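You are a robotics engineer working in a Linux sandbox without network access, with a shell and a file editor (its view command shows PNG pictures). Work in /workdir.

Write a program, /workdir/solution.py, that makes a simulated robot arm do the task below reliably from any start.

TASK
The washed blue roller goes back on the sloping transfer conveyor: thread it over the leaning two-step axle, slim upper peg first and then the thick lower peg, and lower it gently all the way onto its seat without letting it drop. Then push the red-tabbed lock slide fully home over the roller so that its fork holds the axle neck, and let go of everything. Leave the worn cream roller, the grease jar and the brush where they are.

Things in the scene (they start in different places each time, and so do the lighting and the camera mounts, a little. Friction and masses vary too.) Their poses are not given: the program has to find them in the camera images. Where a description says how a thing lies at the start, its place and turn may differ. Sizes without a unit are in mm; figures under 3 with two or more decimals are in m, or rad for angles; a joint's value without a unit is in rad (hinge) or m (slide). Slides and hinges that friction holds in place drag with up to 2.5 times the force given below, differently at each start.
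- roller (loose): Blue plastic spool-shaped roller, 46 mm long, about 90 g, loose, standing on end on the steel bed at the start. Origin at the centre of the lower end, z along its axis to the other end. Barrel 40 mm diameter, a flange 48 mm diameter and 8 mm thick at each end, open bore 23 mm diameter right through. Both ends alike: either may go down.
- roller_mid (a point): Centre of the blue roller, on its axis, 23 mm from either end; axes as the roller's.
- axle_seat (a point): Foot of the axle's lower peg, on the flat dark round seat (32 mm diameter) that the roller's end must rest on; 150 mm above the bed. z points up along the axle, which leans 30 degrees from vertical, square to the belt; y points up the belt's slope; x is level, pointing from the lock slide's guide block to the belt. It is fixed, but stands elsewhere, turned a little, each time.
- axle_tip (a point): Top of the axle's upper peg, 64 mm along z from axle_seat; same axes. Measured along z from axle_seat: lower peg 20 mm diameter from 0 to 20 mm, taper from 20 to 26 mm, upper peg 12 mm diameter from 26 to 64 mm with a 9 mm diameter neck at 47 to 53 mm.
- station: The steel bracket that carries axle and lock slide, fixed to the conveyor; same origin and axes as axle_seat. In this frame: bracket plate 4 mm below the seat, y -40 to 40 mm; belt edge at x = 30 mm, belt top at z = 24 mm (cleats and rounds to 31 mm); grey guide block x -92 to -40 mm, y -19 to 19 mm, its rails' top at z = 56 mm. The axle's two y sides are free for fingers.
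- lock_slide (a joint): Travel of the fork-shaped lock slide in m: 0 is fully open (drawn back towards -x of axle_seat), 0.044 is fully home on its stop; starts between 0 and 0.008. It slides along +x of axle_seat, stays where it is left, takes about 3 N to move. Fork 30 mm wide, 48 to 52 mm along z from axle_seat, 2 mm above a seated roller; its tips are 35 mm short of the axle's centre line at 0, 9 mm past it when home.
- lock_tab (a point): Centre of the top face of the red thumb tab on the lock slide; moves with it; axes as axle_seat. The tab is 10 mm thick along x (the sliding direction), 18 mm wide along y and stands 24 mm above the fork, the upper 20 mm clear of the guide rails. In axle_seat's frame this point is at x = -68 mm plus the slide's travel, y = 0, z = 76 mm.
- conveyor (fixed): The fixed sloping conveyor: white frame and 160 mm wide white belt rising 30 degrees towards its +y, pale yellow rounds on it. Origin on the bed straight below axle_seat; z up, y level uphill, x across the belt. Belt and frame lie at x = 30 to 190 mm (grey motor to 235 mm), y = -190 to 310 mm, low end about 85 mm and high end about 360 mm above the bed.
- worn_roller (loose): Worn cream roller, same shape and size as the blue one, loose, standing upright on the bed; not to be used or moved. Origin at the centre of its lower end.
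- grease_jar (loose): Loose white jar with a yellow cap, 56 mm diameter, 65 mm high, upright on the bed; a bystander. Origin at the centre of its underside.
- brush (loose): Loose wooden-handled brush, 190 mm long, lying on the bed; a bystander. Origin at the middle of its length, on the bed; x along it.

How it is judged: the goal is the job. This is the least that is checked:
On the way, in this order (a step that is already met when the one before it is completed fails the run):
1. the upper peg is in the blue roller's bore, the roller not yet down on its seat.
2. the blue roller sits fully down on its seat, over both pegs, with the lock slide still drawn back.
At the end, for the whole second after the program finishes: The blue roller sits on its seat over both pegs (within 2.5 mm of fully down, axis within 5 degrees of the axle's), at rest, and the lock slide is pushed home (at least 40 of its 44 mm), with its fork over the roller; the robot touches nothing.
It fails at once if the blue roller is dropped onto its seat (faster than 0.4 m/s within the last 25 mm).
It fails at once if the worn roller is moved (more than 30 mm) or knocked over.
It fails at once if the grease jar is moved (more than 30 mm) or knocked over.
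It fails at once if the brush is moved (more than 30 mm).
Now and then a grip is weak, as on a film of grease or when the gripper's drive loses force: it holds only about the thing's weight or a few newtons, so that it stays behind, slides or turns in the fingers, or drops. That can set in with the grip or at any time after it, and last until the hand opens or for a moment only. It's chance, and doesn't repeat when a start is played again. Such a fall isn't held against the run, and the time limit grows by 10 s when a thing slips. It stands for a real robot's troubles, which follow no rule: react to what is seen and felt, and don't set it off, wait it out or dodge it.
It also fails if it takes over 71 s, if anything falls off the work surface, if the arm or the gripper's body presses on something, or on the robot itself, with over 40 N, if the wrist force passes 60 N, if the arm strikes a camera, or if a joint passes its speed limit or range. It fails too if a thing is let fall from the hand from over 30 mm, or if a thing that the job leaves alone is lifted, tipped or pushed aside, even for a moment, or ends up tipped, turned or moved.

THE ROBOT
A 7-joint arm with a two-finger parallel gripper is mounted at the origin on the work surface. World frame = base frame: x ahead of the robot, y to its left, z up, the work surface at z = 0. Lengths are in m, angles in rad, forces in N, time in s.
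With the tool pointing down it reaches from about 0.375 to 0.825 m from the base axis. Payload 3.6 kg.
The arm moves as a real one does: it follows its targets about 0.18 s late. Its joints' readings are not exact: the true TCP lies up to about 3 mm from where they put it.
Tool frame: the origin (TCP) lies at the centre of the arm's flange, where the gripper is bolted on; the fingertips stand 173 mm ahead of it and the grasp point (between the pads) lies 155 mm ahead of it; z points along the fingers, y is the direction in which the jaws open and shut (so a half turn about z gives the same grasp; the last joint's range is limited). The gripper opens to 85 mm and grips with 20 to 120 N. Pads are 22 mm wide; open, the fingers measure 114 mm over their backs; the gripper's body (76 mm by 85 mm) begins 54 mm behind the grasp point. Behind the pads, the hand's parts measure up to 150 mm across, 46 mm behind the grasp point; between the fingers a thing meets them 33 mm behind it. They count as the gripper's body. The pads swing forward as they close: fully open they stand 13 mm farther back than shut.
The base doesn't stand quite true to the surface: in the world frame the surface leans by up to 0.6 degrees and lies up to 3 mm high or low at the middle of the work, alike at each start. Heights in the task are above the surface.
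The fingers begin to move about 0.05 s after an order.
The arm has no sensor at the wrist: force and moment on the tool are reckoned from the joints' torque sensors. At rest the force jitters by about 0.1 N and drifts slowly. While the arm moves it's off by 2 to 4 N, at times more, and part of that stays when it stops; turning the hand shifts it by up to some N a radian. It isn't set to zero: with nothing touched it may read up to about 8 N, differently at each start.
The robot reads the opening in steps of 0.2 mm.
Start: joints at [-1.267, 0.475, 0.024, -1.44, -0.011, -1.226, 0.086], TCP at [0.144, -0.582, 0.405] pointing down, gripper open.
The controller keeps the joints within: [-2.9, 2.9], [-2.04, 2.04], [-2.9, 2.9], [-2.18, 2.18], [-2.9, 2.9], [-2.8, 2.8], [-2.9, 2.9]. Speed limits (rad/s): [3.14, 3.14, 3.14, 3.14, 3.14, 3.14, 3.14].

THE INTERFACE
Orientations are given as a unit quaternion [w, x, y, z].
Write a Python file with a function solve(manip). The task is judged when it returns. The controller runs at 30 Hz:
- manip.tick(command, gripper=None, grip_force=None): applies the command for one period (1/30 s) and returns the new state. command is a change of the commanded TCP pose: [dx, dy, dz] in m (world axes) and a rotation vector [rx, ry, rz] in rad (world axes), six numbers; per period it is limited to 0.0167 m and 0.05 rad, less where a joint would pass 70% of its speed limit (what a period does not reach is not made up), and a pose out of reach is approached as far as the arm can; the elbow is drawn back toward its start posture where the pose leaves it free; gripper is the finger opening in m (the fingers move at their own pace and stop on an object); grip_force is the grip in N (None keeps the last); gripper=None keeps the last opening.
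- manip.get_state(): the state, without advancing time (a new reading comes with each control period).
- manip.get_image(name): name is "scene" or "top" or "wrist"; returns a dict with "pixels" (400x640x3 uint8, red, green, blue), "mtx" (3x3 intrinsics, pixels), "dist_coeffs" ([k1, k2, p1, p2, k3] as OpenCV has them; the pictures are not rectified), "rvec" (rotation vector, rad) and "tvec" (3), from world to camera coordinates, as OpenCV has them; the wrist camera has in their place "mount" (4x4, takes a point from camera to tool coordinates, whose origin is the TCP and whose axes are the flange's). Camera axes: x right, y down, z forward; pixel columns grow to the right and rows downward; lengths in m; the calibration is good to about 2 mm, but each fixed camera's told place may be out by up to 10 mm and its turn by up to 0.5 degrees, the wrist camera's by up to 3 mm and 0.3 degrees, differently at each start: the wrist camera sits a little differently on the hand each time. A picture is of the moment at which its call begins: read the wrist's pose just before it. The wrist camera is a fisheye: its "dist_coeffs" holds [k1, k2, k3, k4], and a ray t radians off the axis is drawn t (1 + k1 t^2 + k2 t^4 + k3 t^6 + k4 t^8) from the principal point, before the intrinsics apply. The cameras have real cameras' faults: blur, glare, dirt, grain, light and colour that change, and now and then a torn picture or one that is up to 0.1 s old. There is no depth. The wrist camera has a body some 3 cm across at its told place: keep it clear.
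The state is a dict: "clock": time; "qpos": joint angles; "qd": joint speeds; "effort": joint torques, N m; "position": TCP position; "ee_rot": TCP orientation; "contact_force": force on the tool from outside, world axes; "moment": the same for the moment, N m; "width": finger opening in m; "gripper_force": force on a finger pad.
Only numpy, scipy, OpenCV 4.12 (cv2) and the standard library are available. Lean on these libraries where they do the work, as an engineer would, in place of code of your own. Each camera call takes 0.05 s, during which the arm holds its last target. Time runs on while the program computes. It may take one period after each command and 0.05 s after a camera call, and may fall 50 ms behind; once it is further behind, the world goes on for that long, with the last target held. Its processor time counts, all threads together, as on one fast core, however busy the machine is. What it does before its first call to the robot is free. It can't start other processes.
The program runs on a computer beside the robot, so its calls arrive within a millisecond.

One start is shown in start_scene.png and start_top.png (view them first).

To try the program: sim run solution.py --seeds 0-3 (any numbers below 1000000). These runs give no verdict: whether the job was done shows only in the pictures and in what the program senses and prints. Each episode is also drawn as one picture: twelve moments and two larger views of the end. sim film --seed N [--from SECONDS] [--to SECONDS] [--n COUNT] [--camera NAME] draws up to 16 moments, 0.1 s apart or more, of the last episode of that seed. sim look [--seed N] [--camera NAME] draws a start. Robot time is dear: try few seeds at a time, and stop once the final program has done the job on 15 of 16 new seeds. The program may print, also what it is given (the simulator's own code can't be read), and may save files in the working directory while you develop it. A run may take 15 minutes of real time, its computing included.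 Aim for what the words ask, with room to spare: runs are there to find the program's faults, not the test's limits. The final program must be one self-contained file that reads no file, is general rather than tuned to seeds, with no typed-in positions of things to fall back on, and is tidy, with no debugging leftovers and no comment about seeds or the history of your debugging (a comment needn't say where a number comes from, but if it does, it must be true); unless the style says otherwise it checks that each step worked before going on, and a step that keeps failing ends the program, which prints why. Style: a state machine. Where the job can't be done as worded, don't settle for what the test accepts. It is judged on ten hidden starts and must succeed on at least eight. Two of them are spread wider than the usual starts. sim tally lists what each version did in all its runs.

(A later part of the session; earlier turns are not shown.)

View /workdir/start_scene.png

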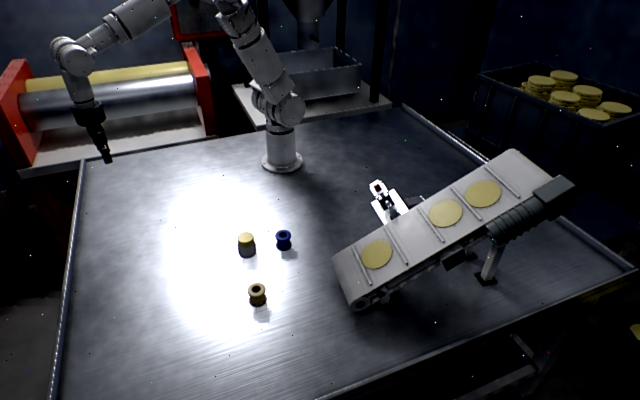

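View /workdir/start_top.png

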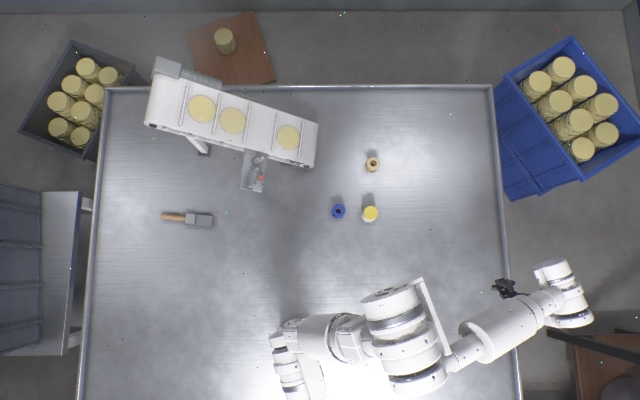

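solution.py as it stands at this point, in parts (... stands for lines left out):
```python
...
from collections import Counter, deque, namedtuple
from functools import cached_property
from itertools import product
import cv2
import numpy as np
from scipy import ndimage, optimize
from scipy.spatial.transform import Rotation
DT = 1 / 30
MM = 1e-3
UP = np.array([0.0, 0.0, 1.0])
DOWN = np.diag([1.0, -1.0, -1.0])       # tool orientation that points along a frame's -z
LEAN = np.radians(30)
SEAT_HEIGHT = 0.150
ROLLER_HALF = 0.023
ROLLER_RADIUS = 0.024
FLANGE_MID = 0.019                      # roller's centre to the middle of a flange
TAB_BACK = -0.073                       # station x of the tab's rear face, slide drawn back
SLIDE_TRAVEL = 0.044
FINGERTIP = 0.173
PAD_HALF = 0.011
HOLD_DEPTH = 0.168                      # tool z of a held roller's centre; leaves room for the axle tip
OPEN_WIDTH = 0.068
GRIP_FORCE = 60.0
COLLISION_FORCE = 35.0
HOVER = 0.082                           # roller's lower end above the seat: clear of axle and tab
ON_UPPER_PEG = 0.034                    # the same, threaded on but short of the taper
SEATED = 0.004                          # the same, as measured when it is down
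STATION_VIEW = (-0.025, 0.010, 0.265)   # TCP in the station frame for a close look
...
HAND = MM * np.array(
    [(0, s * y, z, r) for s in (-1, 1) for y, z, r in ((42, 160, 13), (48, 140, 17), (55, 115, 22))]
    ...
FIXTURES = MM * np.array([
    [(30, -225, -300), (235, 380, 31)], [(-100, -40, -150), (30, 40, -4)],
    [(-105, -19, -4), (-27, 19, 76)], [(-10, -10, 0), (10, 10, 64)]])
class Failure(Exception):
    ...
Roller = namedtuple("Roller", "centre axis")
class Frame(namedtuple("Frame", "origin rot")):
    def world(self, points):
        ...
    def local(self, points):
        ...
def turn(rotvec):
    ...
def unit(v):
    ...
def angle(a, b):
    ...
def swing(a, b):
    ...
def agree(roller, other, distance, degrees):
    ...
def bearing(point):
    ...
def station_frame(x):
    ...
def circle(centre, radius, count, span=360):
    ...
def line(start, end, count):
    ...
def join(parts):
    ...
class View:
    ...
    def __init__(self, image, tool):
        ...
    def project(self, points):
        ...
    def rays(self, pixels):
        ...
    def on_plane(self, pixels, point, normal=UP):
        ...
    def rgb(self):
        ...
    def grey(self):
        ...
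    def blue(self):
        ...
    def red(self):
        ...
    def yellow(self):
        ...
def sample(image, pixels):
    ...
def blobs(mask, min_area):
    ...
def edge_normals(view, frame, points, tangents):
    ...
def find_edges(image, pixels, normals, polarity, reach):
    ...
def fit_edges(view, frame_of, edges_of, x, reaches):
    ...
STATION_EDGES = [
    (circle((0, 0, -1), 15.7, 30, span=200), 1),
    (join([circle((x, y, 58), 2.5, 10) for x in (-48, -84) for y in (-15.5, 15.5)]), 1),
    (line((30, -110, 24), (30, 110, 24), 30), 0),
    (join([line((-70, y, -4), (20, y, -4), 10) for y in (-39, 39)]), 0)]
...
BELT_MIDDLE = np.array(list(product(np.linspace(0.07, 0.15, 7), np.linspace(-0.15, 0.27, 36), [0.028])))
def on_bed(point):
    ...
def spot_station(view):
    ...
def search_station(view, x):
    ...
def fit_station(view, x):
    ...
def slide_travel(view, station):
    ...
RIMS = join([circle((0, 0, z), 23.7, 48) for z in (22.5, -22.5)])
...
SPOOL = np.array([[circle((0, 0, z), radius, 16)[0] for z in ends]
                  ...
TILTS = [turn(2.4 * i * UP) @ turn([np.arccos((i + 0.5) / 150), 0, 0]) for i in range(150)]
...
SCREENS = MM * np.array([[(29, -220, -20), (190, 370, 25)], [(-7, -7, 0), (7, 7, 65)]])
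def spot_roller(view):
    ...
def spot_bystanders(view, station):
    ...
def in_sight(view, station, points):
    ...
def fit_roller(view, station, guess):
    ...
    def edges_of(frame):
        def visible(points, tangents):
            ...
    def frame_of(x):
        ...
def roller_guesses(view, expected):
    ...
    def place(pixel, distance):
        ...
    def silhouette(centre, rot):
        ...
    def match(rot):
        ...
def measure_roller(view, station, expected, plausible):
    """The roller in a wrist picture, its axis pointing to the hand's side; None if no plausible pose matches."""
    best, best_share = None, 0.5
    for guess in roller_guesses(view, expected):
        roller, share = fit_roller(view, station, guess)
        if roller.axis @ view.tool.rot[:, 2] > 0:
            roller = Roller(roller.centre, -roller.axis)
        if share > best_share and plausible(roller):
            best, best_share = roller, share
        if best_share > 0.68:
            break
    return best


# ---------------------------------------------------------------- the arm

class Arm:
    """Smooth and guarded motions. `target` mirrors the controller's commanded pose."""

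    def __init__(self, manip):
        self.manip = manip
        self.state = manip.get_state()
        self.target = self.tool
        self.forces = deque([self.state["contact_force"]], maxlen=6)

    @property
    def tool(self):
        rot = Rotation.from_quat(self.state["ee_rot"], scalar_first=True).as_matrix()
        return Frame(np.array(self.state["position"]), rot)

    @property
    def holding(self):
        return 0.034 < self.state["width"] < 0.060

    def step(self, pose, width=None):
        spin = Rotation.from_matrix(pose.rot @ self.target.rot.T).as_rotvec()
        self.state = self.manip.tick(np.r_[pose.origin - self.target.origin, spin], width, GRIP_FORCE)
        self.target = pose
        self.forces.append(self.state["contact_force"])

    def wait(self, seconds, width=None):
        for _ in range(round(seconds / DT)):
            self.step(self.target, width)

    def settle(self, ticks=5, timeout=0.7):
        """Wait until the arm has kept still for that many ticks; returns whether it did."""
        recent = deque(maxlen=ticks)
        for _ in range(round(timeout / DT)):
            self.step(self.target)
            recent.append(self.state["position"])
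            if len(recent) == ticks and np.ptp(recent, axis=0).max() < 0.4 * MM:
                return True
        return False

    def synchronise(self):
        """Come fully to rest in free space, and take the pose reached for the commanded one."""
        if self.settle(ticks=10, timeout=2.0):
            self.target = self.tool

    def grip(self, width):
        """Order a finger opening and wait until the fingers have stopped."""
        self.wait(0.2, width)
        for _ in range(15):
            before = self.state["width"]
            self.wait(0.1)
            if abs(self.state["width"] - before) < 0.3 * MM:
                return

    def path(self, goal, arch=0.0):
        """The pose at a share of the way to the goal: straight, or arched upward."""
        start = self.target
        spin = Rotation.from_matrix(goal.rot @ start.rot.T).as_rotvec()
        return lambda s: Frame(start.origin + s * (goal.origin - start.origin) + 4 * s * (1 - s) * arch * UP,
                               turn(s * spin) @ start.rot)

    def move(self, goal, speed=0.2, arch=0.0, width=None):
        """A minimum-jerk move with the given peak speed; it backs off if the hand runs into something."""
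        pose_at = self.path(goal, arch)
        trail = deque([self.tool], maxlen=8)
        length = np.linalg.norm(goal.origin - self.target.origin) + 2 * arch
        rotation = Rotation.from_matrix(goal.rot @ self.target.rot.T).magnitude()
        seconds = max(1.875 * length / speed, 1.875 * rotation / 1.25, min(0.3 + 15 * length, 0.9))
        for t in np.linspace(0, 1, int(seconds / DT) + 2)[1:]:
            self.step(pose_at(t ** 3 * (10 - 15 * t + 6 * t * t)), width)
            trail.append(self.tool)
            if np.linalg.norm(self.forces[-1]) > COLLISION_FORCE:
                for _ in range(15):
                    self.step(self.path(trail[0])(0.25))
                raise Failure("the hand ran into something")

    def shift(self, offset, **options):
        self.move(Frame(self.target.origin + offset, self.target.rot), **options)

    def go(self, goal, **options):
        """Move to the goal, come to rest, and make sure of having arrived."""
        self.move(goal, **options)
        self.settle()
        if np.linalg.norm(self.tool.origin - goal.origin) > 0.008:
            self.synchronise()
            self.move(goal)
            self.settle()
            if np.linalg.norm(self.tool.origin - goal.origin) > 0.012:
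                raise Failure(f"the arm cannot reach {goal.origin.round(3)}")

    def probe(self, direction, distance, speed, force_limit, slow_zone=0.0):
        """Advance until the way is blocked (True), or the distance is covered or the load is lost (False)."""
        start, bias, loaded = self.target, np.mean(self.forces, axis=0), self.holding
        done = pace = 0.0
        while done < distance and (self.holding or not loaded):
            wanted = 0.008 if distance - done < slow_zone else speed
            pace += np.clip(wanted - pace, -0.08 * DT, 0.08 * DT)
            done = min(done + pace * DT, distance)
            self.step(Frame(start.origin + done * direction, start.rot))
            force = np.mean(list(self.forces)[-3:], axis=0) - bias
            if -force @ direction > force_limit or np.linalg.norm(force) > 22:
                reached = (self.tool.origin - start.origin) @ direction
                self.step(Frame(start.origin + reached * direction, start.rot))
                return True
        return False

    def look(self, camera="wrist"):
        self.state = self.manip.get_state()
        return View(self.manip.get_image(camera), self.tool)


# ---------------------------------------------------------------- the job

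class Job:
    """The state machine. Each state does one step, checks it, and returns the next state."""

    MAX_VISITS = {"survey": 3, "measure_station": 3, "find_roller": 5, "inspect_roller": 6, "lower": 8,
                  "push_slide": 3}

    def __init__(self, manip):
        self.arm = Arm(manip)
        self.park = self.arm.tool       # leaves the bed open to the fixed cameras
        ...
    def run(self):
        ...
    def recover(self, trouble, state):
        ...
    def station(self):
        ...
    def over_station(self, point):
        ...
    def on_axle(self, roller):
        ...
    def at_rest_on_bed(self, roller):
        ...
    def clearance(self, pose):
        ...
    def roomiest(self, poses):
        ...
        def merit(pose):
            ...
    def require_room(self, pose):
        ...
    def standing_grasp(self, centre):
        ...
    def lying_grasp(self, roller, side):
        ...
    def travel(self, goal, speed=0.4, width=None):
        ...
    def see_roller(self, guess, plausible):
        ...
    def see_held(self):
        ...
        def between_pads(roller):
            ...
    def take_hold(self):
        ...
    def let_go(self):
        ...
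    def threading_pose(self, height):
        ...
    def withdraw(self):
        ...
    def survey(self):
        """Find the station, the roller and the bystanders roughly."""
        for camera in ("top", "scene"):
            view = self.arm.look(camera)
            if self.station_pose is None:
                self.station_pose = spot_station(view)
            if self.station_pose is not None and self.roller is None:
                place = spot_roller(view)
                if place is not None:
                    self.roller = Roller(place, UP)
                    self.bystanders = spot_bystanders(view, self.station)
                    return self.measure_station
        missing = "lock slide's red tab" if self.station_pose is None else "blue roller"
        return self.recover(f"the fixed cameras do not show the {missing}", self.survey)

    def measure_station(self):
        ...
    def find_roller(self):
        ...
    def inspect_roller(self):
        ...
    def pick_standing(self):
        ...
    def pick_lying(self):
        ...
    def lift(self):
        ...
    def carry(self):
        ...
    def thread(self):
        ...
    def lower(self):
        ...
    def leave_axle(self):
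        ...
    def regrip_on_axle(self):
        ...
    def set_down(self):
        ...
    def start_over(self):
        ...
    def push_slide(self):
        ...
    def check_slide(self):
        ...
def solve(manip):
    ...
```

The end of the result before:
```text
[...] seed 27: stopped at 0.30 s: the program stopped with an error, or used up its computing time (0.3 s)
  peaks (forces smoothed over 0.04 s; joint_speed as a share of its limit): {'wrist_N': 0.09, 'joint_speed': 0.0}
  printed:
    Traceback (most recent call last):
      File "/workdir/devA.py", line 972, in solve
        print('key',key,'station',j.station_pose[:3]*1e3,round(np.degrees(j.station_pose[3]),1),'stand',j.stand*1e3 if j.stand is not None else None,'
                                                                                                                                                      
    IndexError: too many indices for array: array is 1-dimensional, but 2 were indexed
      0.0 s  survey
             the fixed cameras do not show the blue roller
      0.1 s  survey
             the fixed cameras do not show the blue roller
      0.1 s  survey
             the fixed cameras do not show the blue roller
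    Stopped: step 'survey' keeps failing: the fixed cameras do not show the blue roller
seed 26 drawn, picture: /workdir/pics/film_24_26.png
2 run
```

```bash
cd /workdir; wc -l solution.py; grep -c "def " solution.py; sim look --seed 27 --camera top; sim look --seed 27 --camera scene; python3 -c "
import cv2,numpy as np,glob,os
f=sorted(glob.glob('pics/look_*'),key=os.path.getmtime)[-2:]
cv2.imwrite('m.png',np.vstack([cv2.resize(cv2.imread(x),None,fx=2,fy=2) for x in f]))"
```

View /workdir/m.png

View /workdir/pics/film_24_26.png

```text
942 solution.py
95
picture: /workdir/pics/look_9.png
picture: /workdir/pics/look_10.png
```

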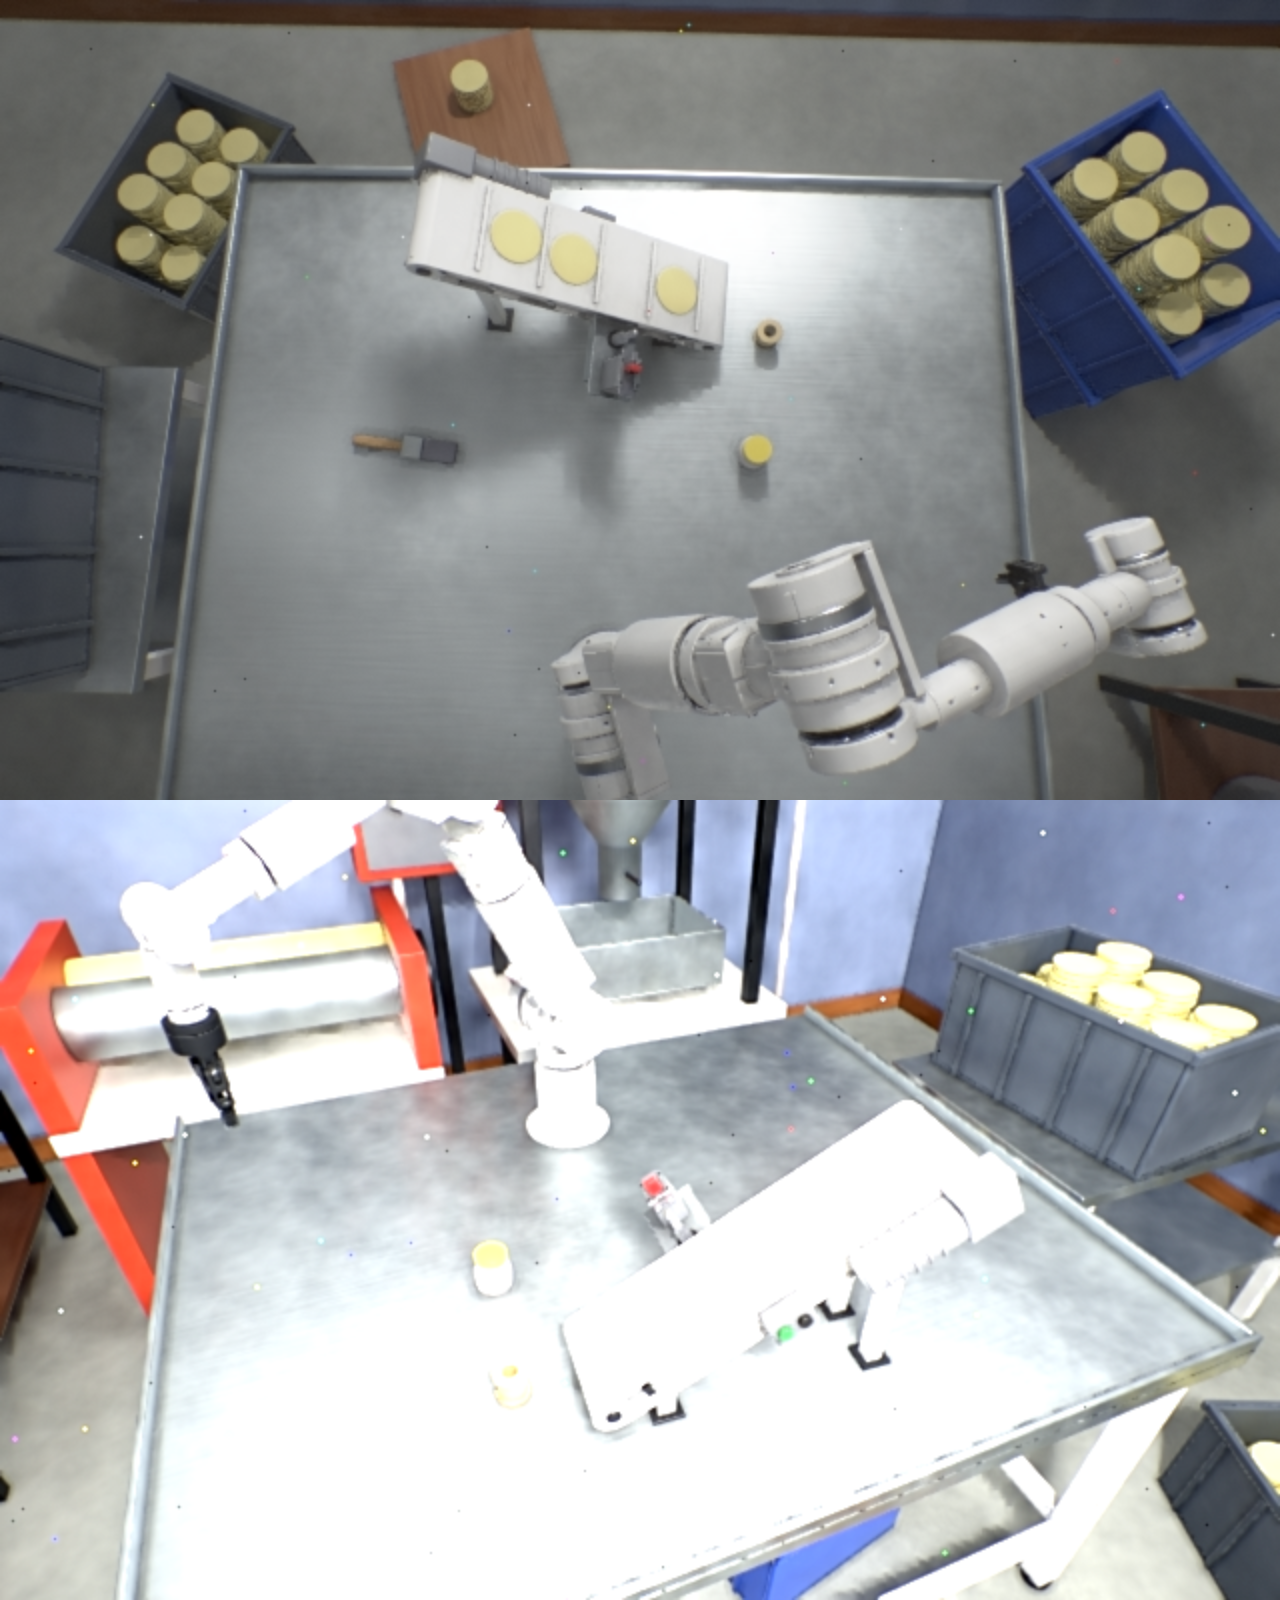

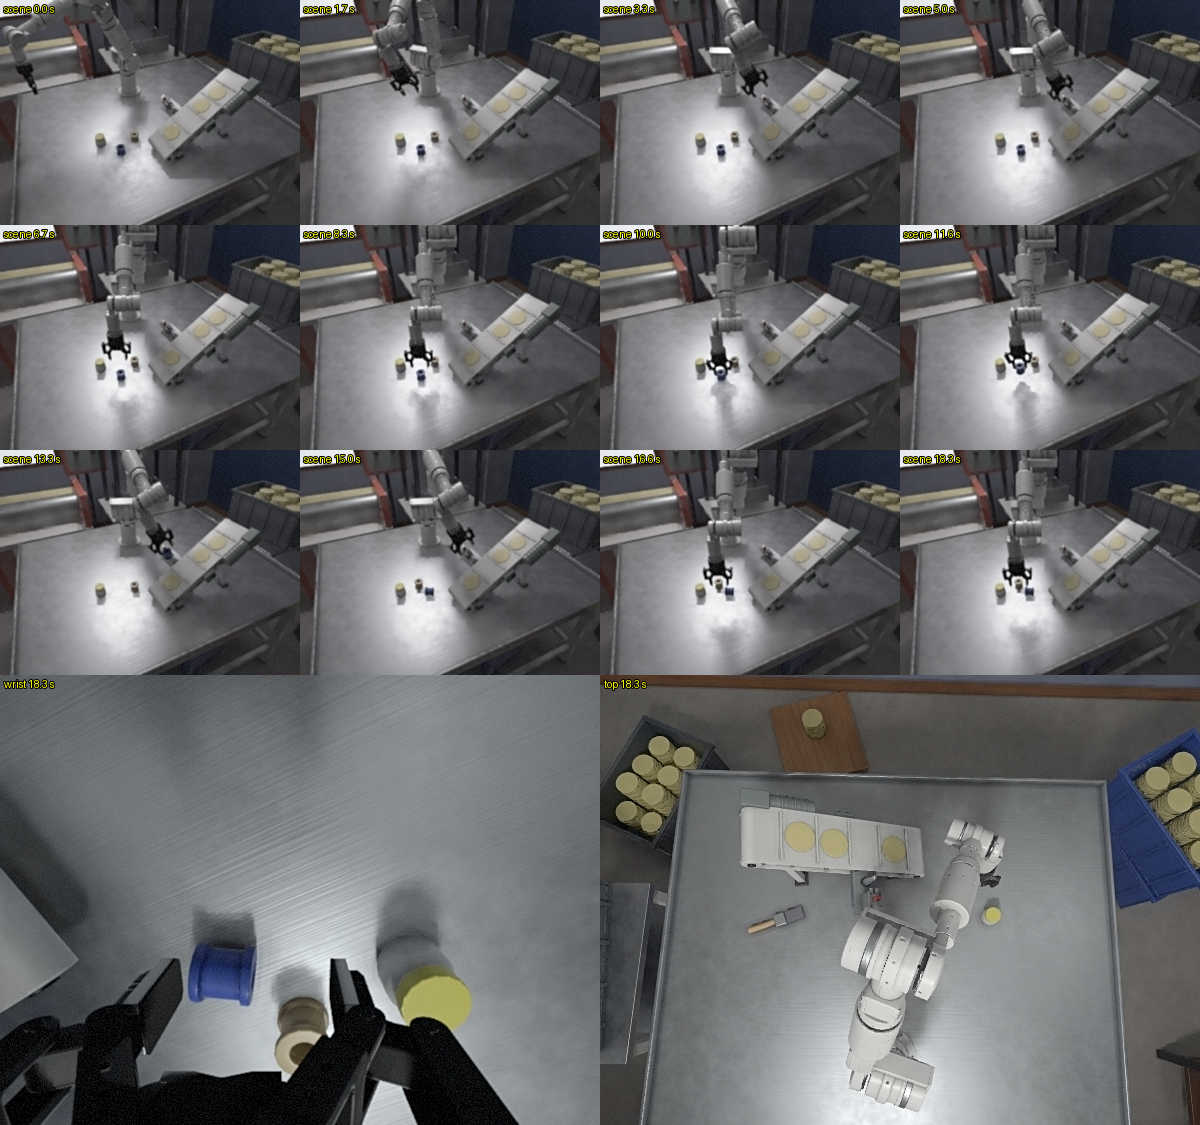

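```bash
cd /workdir; grep -n "def \|^class" solution.py | awk '{print $2,$3}' | sed 's/(.*//' | sort | uniq -d; cat solution.py > devE.py; cat >> devE.py <<'E'
import pickle
def solve(manip):
    j=Job(manip); j.station_pose=spot_station(j.arm.look('top')); j.visits['measure_station']=1; ims=[]
    j.measure_station(); print(j.station_pose); ims.append(j.arm.look())
    lv=Frame(np.r_[j.station_pose[:2],0],turn(j.station_pose[3]*UP))
    j.travel(Frame(lv.world((-.17,-.1,.42)),lv.rot@turn([0,-.45,0])@DOWN)); ims.append(j.arm.look()); ims.append(j.arm.look('top')); ims.append(j.arm.look('scene'))
    cv2.imwrite('m.png',np.vstack([np.hstack([v.pixels[...,::-1] for v in ims[i:i+2]]) for i in (0,2)]))
    pickle.dump([(v.pixels,tuple(v.camera)) for v in ims],open('d/h27.pk','wb'))
    for v in ims[:2]:
        r=measure_roller(v,j.station,Roller(v.tool.world([0,0,.4]),UP),lambda r:True); print(r and (r.centre,lv.local(r.centre)))
E
sim run devE.py --seeds 27
```

View /workdir/m.png

```text
def __init__
seed 27: ran (8.74 s, 0.19 s of it while the program computed)
  peaks (forces smoothed over 0.04 s; joint_speed as a share of its limit): {'wrist_N': 1.27, 'joint_speed': 0.35}
  printed:
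    [ 0.56922511  0.00086141  0.15016169 -0.06585791]
    (array([ 0.55890379,  0.04522486, -0.11139218]), array([-0.01321852,  0.04358802, -0.11139218]))
    None
seed 27 drawn, picture: /workdir/pics/film_25_27.png
1 run
```

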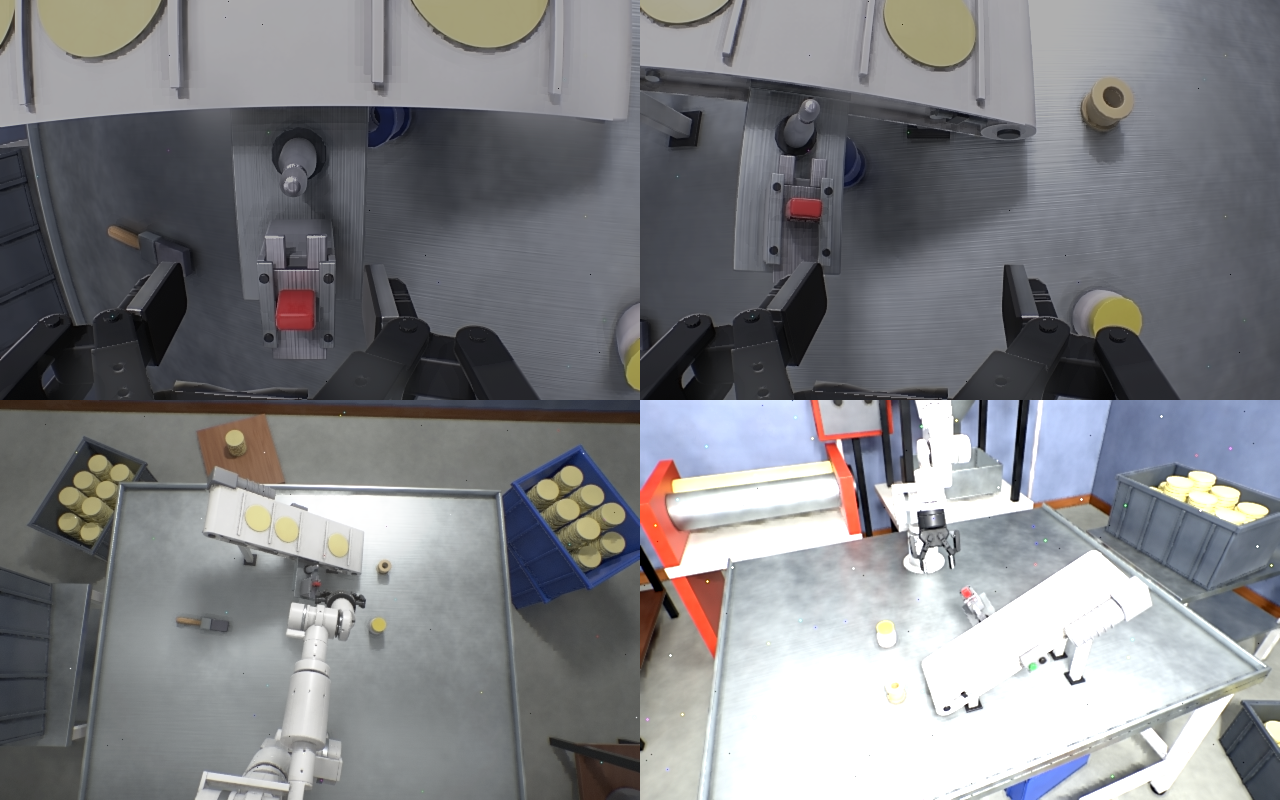

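```bash
cd /workdir; mkdir -p looks; for s in $(seq 100 159); do f=$(sim look --seed $s --camera top | awk '{print $2}'); mv $f looks/$s.png; done; cat > t17.py <<'E'
from solution import *
import pickle
im0=pickle.load(open('d/p0_170.pkl','rb'))['top']
class A:
    def get_state(s): return dict(position=[0,0,0],ee_rot=[1,0,0,0],contact_force=[0,0,0])
for s in range(100,160):
    v=View(dict(im0,pixels=cv2.imread(f'looks/{s}.png')[...,::-1].copy()),None); x=spot_station(v); r=spot_roller(v)
    if x is None or r is None: print(s,'MISSING',x,r); continue
    j=Job(A()); j.station_pose=x; j.bystanders=spot_bystanders(v,j.station); g=j.standing_grasp(r)
    print(s,(x[:2]*1e3).round(),round(np.degrees(x[3])),(r[:2]*1e3).round(),(Frame(x[:3],turn(x[3]*UP)).local(r)[:2]*1e3).round(),len(j.bystanders),round(j.clearance(g)*1e3), '<<<' if j.clearance(g)<.012 else '')
E
python3 t17.py
```

```text
100 [599.  78.] -10 [ 436. -309.] [ -90. -411.] 13 72 
101 [537. 134.] -2 [ 603. -203.] [  75. -335.] 13 51 
102 [520. 290.] -4 [ 381. -270.] [ -94. -569.] 13 101 
103 [576.  89.] 7 [ 397. -240.] [-220. -303.] 13 27 
104 [529. 231.] -14 [ 449. -198.] [  22. -435.] 13 41 
105 [539. 243.] -3 [ 533. -327.] [  24. -569.] 14 53 
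106 [496.  65.] -6 [ 459. -328.] [   5. -395.] 13 50 
107 [583.  74.] 6 [ 558. -215.] [ -55. -285.] 13 29 
108 [639. 108.] -10 [ 511. -143.] [ -81. -270.] 13 29 
109 [560. 174.] -9 [ 539. -161.] [  32. -334.] 13 45 
110 [529.  65.] -2 [ 475. -251.] [ -46. -317.] 13 56 
111 [494. 208.] 3 [ 499. -353.] [ -24. -560.] 13 60 
112 [572. 210.] -15 [ 438. -271.] [  -4. -500.] 13 65 
113 [550.   3.] -3 [ 580. -311.] [  47. -311.] 13 31 
114 [694.  -4.] 0 [ 349. -408.] [-345. -404.] 13 151 
115 [629. 125.] 6 [ 555. -289.] [-117. -404.] 13 56 
116 [571. 193.] 9 [ 639. -142.] [  15. -342.] 13 59 
117 [609. -14.] -4 [ 510. -157.] [ -88. -150.] 13 24 
118 [623. 142.] -6 [ 631. -253.] [  49. -392.] 13 103 
119 [607.  52.] -12 [467. -43.] [-117. -122.] 13 13 
120 [474. 203.] 3 [ 450. -195.] [ -45. -396.] 13 31 
121 [482. 167.] 2 [ 637. -228.] [ 144. -399.] 13 116 
122 [536. 133.] -7 [ 581. -317.] [ 103. -441.] 13 92 
123 [643.  32.] -9 [546. -62.] [ -82. -108.] 13 -1 <<<
124 [657. 235.] 4 [ 669. -226.] [ -24. -461.] 13 144 
125 [618. 214.] -10 [ 591. -175.] [  45. -388.] 13 94 
126 [595. 171.] 12 [ 565. -235.] [-114. -391.] 13 27 
127 [556. 205.] 12 [ 362. -291.] [-294. -445.] 13 79 
128 [553. 255.] -3 [ 475. -162.] [ -57. -421.] 13 27 
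129 [480.  41.] 10 [ 457. -202.] [ -67. -235.] 13 19 
130 [454. 219.] -3 [ 327. -264.] [-101. -489.] 2 84 
131 [614.  30.] -12 [482. -36.] [-115.  -92.] 13 -14 <<<
132 [592. 262.] 10 [ 403. -371.] [-302. -588.] 13 82 
133 [524. 103.] -6 [ 357. -326.] [-121. -445.] 13 74 
134 [653.  61.] 4 [464. -68.] [-198. -114.] 13 53 
135 [556. 213.] 12 [ 517. -259.] [-136. -453.] 13 27 
136 [537.  81.] -6 [ 391. -255.] [-110. -350.] 13 77 
137 [643.  -1.] 3 [ 621. -300.] [ -37. -297.] 13 35 
138 [506. 131.] 10 [ 535. -316.] [ -53. -445.] 13 26 
139 [581. 113.] -15 [ 458. -127.] [ -57. -264.] 13 24 
140 [507. 122.] -9 [427. -33.] [ -55. -166.] 14 42 
141 [609.  54.] -16 [ 456. -164.] [ -84. -252.] 13 28 
142 MISSING [0.57109365 0.00395825 0.15       0.15707963] None
143 [495. 237.] 3 [ 574. -272.] [  53. -513.] 13 42 
144 [480. 190.] -12 [ 627. -199.] [ 224. -349.] 13 63 
145 [623. 201.] -10 [ 510. -282.] [ -22. -495.] 13 33 
146 [519. 145.] 2 [ 573. -129.] [  47. -275.] 13 15 
147 [515.  91.] 0 [ 621. -234.] [ 106. -325.] 13 42 
148 [529. 240.] 3 [ 490. -329.] [ -69. -566.] 13 48 
149 [606.  22.] 0 [ 338. -216.] [-268. -238.] 13 41 
150 [596.  95.] -9 [ 521. -313.] [ -10. -415.] 13 25 
151 [572. 184.] 0 [ 384. -169.] [-188. -353.] 2 31 
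152 [506.  34.] 2 [ 529. -264.] [  15. -298.] 12 24 
153 [487. 236.] 6 [ 587. -210.] [  52. -454.] 13 88 
154 [445. 259.] -6 [ 600. -217.] [ 204. -458.] 13 58 
155 [594. 164.] 6 [ 351. -276.] [-288. -413.] 13 112 
156 [542. -45.] -10 [ 459. -280.] [ -38. -246.] 13 27 
157 [557. 256.] -3 [ 566. -124.] [  28. -379.] 13 31 
158 [692. 215.] -2 [555. -32.] [-130. -251.] 13 118 
159 [623. 160.] -10 [ 487. -349.] [ -41. -526.] 13 30
```

```bash
cd /workdir; cat > kin.py <<'E'
import numpy as np,pickle,glob
from scipy.spatial.transform import Rotation as R
from scipy import optimize
def fk(q,g,sg):
    q=np.atleast_2d(q); n=len(q); Rm=np.tile(np.eye(3),(n,1,1)); p=np.zeros((n,3)); ax=[];ps=[]
    for i in range(7):
        p=p+Rm@g[3*i:3*i+3]; a=np.array([0,0,1.] if i%2==0 else [0,sg[i//2],0.]); ax.append(Rm@a); ps.append(p)
        Rm=Rm@R.from_rotvec(q[:,i:i+1]*a).as_matrix()
    return p+Rm@g[21:24],Rm@R.from_rotvec(g[24:27]).as_matrix(),ax,ps
if __name__=='__main__':
    L=np.vstack([pickle.load(open(f,'rb'))['log'][::25] for f in glob.glob('d/r_*')]); Q=L[:,9:16]; P=L[:,1:4]; T=R.from_quat(L[:,16:20],scalar_first=True).as_matrix()
    import itertools; best=None
    for sg in itertools.product((1,-1),repeat=3):
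      for z in (0,3.1):
        def res(g):
            p,r,_,_=fk(Q[::4],g,sg); return np.r_[(p-P[::4]).ravel(),.3*(r-T[::4]).ravel(),1e-4*g[:24]]
        s=optimize.least_squares(res,np.r_[np.tile([0,0,.15],8),0,0,z],max_nfev=20)
        if best is None or s.cost<best[0]: best=(s.cost,sg,s.x,s.fun.std())
    print(best[0],best[1],best[3]); print(best[2].reshape(-1,3).round(3)); pickle.dump(best,open('d/kin.pk','wb'))
E
python3 kin.py; cat > t18.py <<'E'
from solution import *
import pickle,glob
for f in sorted(glob.glob('d/r_*.pkl')):
    d=pickle.load(open(f,'rb')); v=View(d['ims'][0][2],None); x=spot_station(v); r=spot_roller(v); S=station_frame(d['x'])
    mk=lambda n,st,im:View(im,Frame(st['position'],Rotation.from_quat(st['ee_rot'],scalar_first=True).as_matrix()))
    W=[i for i in d['ims'] if i[0]=='wrist']; m=measure_roller(mk(*W[4]),S,Roller(r,UP),lambda r:True); t=slide_travel(mk(*W[2]),S)
    off=S.world([-.068+t,0,.07])-station_frame(x).world([-.064,0,.07])
    print(f,((m.centre-r)[:2]*1e3).round(),((m.centre-r-off)[:2]*1e3).round(),((m.centre-r-(d['x']-x)[:3])[:2]*1e3).round())
E
python3 t18.py
```

```text
1.2232374637215659e-09 (1, -1, -1) 1.0568869991094241e-06
[[-0.     0.     0.124]
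 [ 0.     0.035  0.124]
 [-0.     0.035  0.244]
 [ 0.    -0.03   0.244]
 [-0.    -0.03   0.198]
 [ 0.    -0.028  0.198]
 [-0.    -0.028  0.072]
 [-0.     0.     0.072]
 [-0.     0.     3.141]]
d/r_12275.pkl [ 10. -12.] [-1. -1.] [-1. -2.]
d/r_16432.pkl [-14.  -3.] [-3.  6.] [-0.  7.]
d/r_1708.pkl [  3. -10.] [-6.  3.] [-5.  3.]
d/r_17216.pkl [1. 2.] [-4.  4.] [-5.  4.]
d/r_18434.pkl [0. 2.] [1. 4.] [0. 5.]
d/r_22145.pkl [8. 6.] [0. 1.] [-4.  3.]
d/r_25951.pkl [-4. 13.] [-3.  9.] [1. 9.]
d/r_28179.pkl [10.  2.] [0. 4.] [1. 6.]
d/r_35287.pkl [-2. -2.] [-2.  2.] [1. 1.]
d/r_43239.pkl [-2. -5.] [-4.  3.] [-4.  3.]
Traceback (most recent call last):
  File "/workdir/t18.py", line 6, in <module>
    W=[i for i in d['ims'] if i[0]=='wrist']; m=measure_roller(mk(*W[4]),S,Roller(r,UP),lambda r:True); t=slide_travel(mk(*W[2]),S)
                                                ~~~~~~~~~~~~~~^^^^^^^^^^^^^^^^^^^^^^^^^^^^^^^^^^^^^^^^
  File "/workdir/solution.py", line 431, in measure_roller
    roller, share = fit_roller(view, station, guess)
                    ~~~~~~~~~~^^^^^^^^^^^^^^^^^^^^^^
  File "/workdir/solution.py", line 385, in fit_roller
    x, share = fit_edges(view, frame_of, edges_of, np.r_[guess.centre, 0, 0], (10, 6, 3, 2))
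               ~~~~~~~~~^^^^^^^^^^^^^^^^^^^^^^^^^^^^^^^^^^^^^^^^^^^^^^^^^^^^^^^^^^^^^^^^^^^^
  File "/workdir/solution.py", line 222, in fit_edges
    frame, matches = frame_of(x), []
                     ~~~~~~~~^^^
  File "/workdir/solution.py", line 383, in frame_of
    return Frame(x[:3], rot @ turn([x[3], x[4], 0]))
                                    ~^^^
IndexError: index 3 is out of bounds for axis 0 with size 3
```

```bash
cd /workdir; cat solution.py > devE.py; cat >> devE.py <<'E'
import pickle
def solve(manip):
    j=Job(manip); j.station_pose=spot_station(j.arm.look('top')); j.visits['measure_station']=1; ims=[]
    j.measure_station()
    lv=Frame(np.r_[j.station_pose[:2],0],turn(j.station_pose[3]*UP))
    def aim(p,t,s):
        z=unit(np.subtract(t,p)); y=s*unit(np.cross(UP,z)); return Frame(lv.world(p),lv.rot@np.c_[np.cross(y,z),y,z])
    for p,t in [((-.13,-.24,.21),(0,0,.06)),((-.15,.27,.22),(-.03,0,.05))]:
        j.travel(Frame(lv.world((-.13,p[1]*.7,.40)),lv.rot@DOWN))
        j.travel(aim(p,t,1)); print(j.arm.state['qpos']); j.arm.state=manip.get_state(); ims.append((manip.get_image('wrist'),tuple(j.arm.tool)))
        pickle.dump((ims,j.station_pose),open('d/h27.pk','wb'))
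        if p[1]<0: j.travel(Frame(lv.world((-.13,p[1]*.7,.40)),lv.rot@DOWN))
E
sim run devE.py --seeds 27; cat > t19.py <<'E'
from solution import *
import pickle
ims,x=pickle.load(open('d/h27.pk','rb')); S=station_frame(x); o=[]
for im,T in ims:
    v=View(im,Frame(*T)); a=cv2.resize(cv2.convertScaleAbs(v.pixels[...,::-1],alpha=1.5),None,fx=2.5,fy=2.5,interpolation=cv2.INTER_CUBIC)
    for lo,hi in (FIXTURES if len(FIXTURES)>4 else MM*np.array([[(30,-225,-35),(235,380,31)],[(-100,-40,-12),(30,40,-4)]])):
        C=np.array(list(product(*zip(lo,hi))))
        for i,j in product(range(8),repeat=2):
            if i<j and bin(i^j).count('1')==1:
                P=S.world(np.linspace(C[i],C[j],40)); P=P[v.camera.local(P)[:,2]>.03]
                if len(P): cv2.polylines(a,[(v.project(P)*2.5).astype(np.int32)],False,(0,255,0),1)
    o.append(a)
cv2.imwrite('m.png',np.vstack(o))
E
python3 t19.py
```

View /workdir/m.png

```text
seed 27: ran (22.39 s, 0.21 s of it while the program computed)
  peaks (forces smoothed over 0.04 s; joint_speed as a share of its limit): {'wrist_N': 1.52, 'joint_speed': 0.26}
  printed:
    [-0.80740622  0.65647397  0.11070742 -1.8761179   1.10076245 -1.20174869
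      0.66985267]
    [ 8.29429110e-01  7.25243254e-01  1.75353450e-03 -1.90040557e+00
     -9.15370009e-01 -1.33400889e+00 -4.68601668e-01]
seed 27 drawn, picture: /workdir/pics/film_26_27.png
1 run
```

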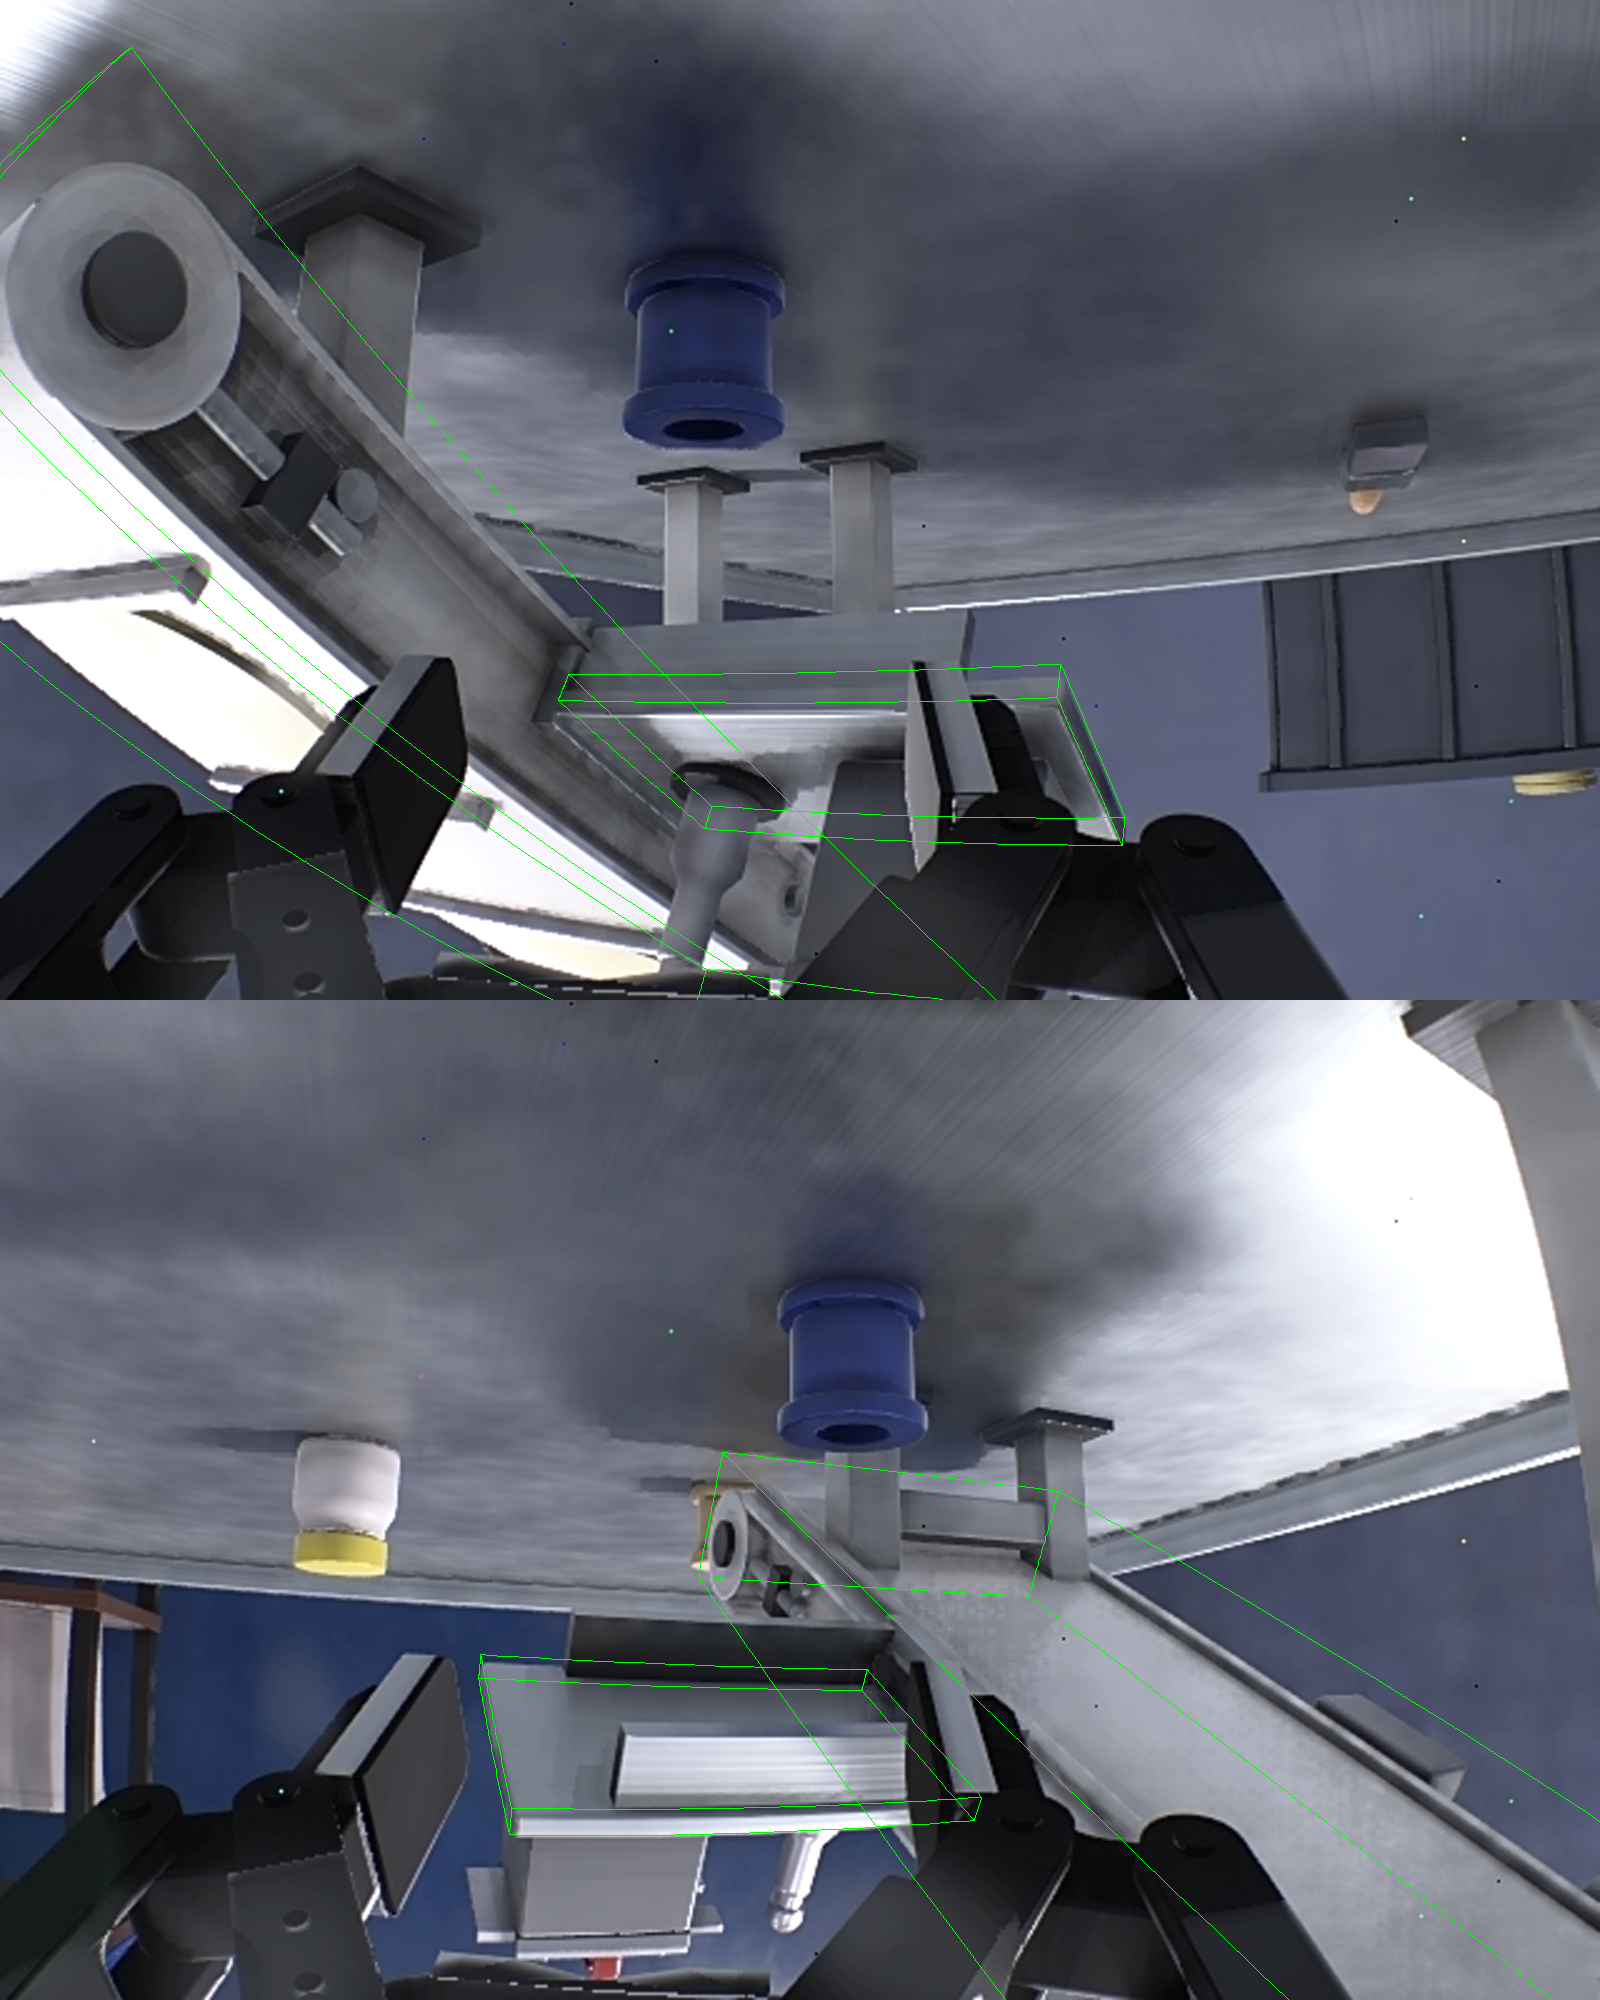

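```bash
cd /workdir; cat > t20.py <<'E'
from solution import *
import pickle
np.set_printoptions(precision=0,suppress=True)
ims,x=pickle.load(open('d/h27.pk','rb')); S=station_frame(x); lv=Frame(np.r_[x[:2],0],turn(x[3]*UP))
v=[View(im,Frame(*T)) for im,T in ims]
print(lv.local(v[0].on_plane(np.array([(258,222),(358,165),(480,230),(801,455),(884,441),(916,458),(638,480),(703,466),(749,482)])/2.5,0*UP))*1e3)
print(lv.local(v[1].on_plane(np.array([(1400,15),(985,432),(1040,408),(1112,420),(935,390)])/2.5,0*UP))*1e3)
print(S.local(v[0].on_plane(np.array([(590,625),(970,610)])/2.5,S.world([0,-.034,0]),S.rot[:,1]))*1e3)
print(S.local(v[1].on_plane(np.array([(625,722),(613,800)])/2.5,S.world([0,.034,0]),S.rot[:,1]))*1e3)
print(S.local(v[0].on_plane(np.array([(120,162),(8,290),(400,430),(590,640)])/2.5,S.world([0.03,0,0]),S.rot[:,0]))*1e3)
for w in v:
    r=measure_roller(w,S,Roller(lv.world([0,0,.023]),UP),lambda r:True); print(lv.local(r.centre)*1e3,r.axis*57)
d=pickle.load(open('d/r_44215.pkl','rb')); w=View(d['ims'][0][2],None); u=w.project([.602,-.213,.03])[0].astype(int); print(spot_roller(w),[(len(p),p.mean(0)) for l in (.14,.07) for p in blobs(w.blue>l,10) if np.linalg.norm(p.mean(0)-u)<20],w.blue[u[1]-8:u[1]+8,u[0]-8:u[0]+8].max()*100)
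cv2.imwrite('m.png',cv2.resize(w.pixels[...,::-1],None,fx=2,fy=2))
E
python3 t20.py
```

View /workdir/m.png

```text
[[  93. -102.    0.]
 [  44. -104.    0.]
 [  45.  -58.    0.]
 [  95.  222.    0.]
 [  45.  216.    0.]
 [  45.  256.    0.]
 [ 205.  229.    0.]
 [ 152.  218.    0.]
 [ 152.  265.    0.]]
[[  41.  201.    0.]
 [ 141. -114.    0.]
 [ 141.  -70.    0.]
 [ 184.  -69.    0.]
 [  85.  -69.    0.]]
[[ 36. -34. -32.]
 [-75. -34. -31.]]
[[-74.  34. -33.]
 [-74.  34. -11.]]
[[  30. -208.  -16.]
 [  30. -207.   19.]
 [  30. -120.  -26.]
 [  30.  -37.  -25.]]
[17. 14. 22.] [-2. -2. 57.]
[ 16. -13.  18.] [-2.  5. 57.]
None [(64, array([361., 174.]))] 10.476182
```

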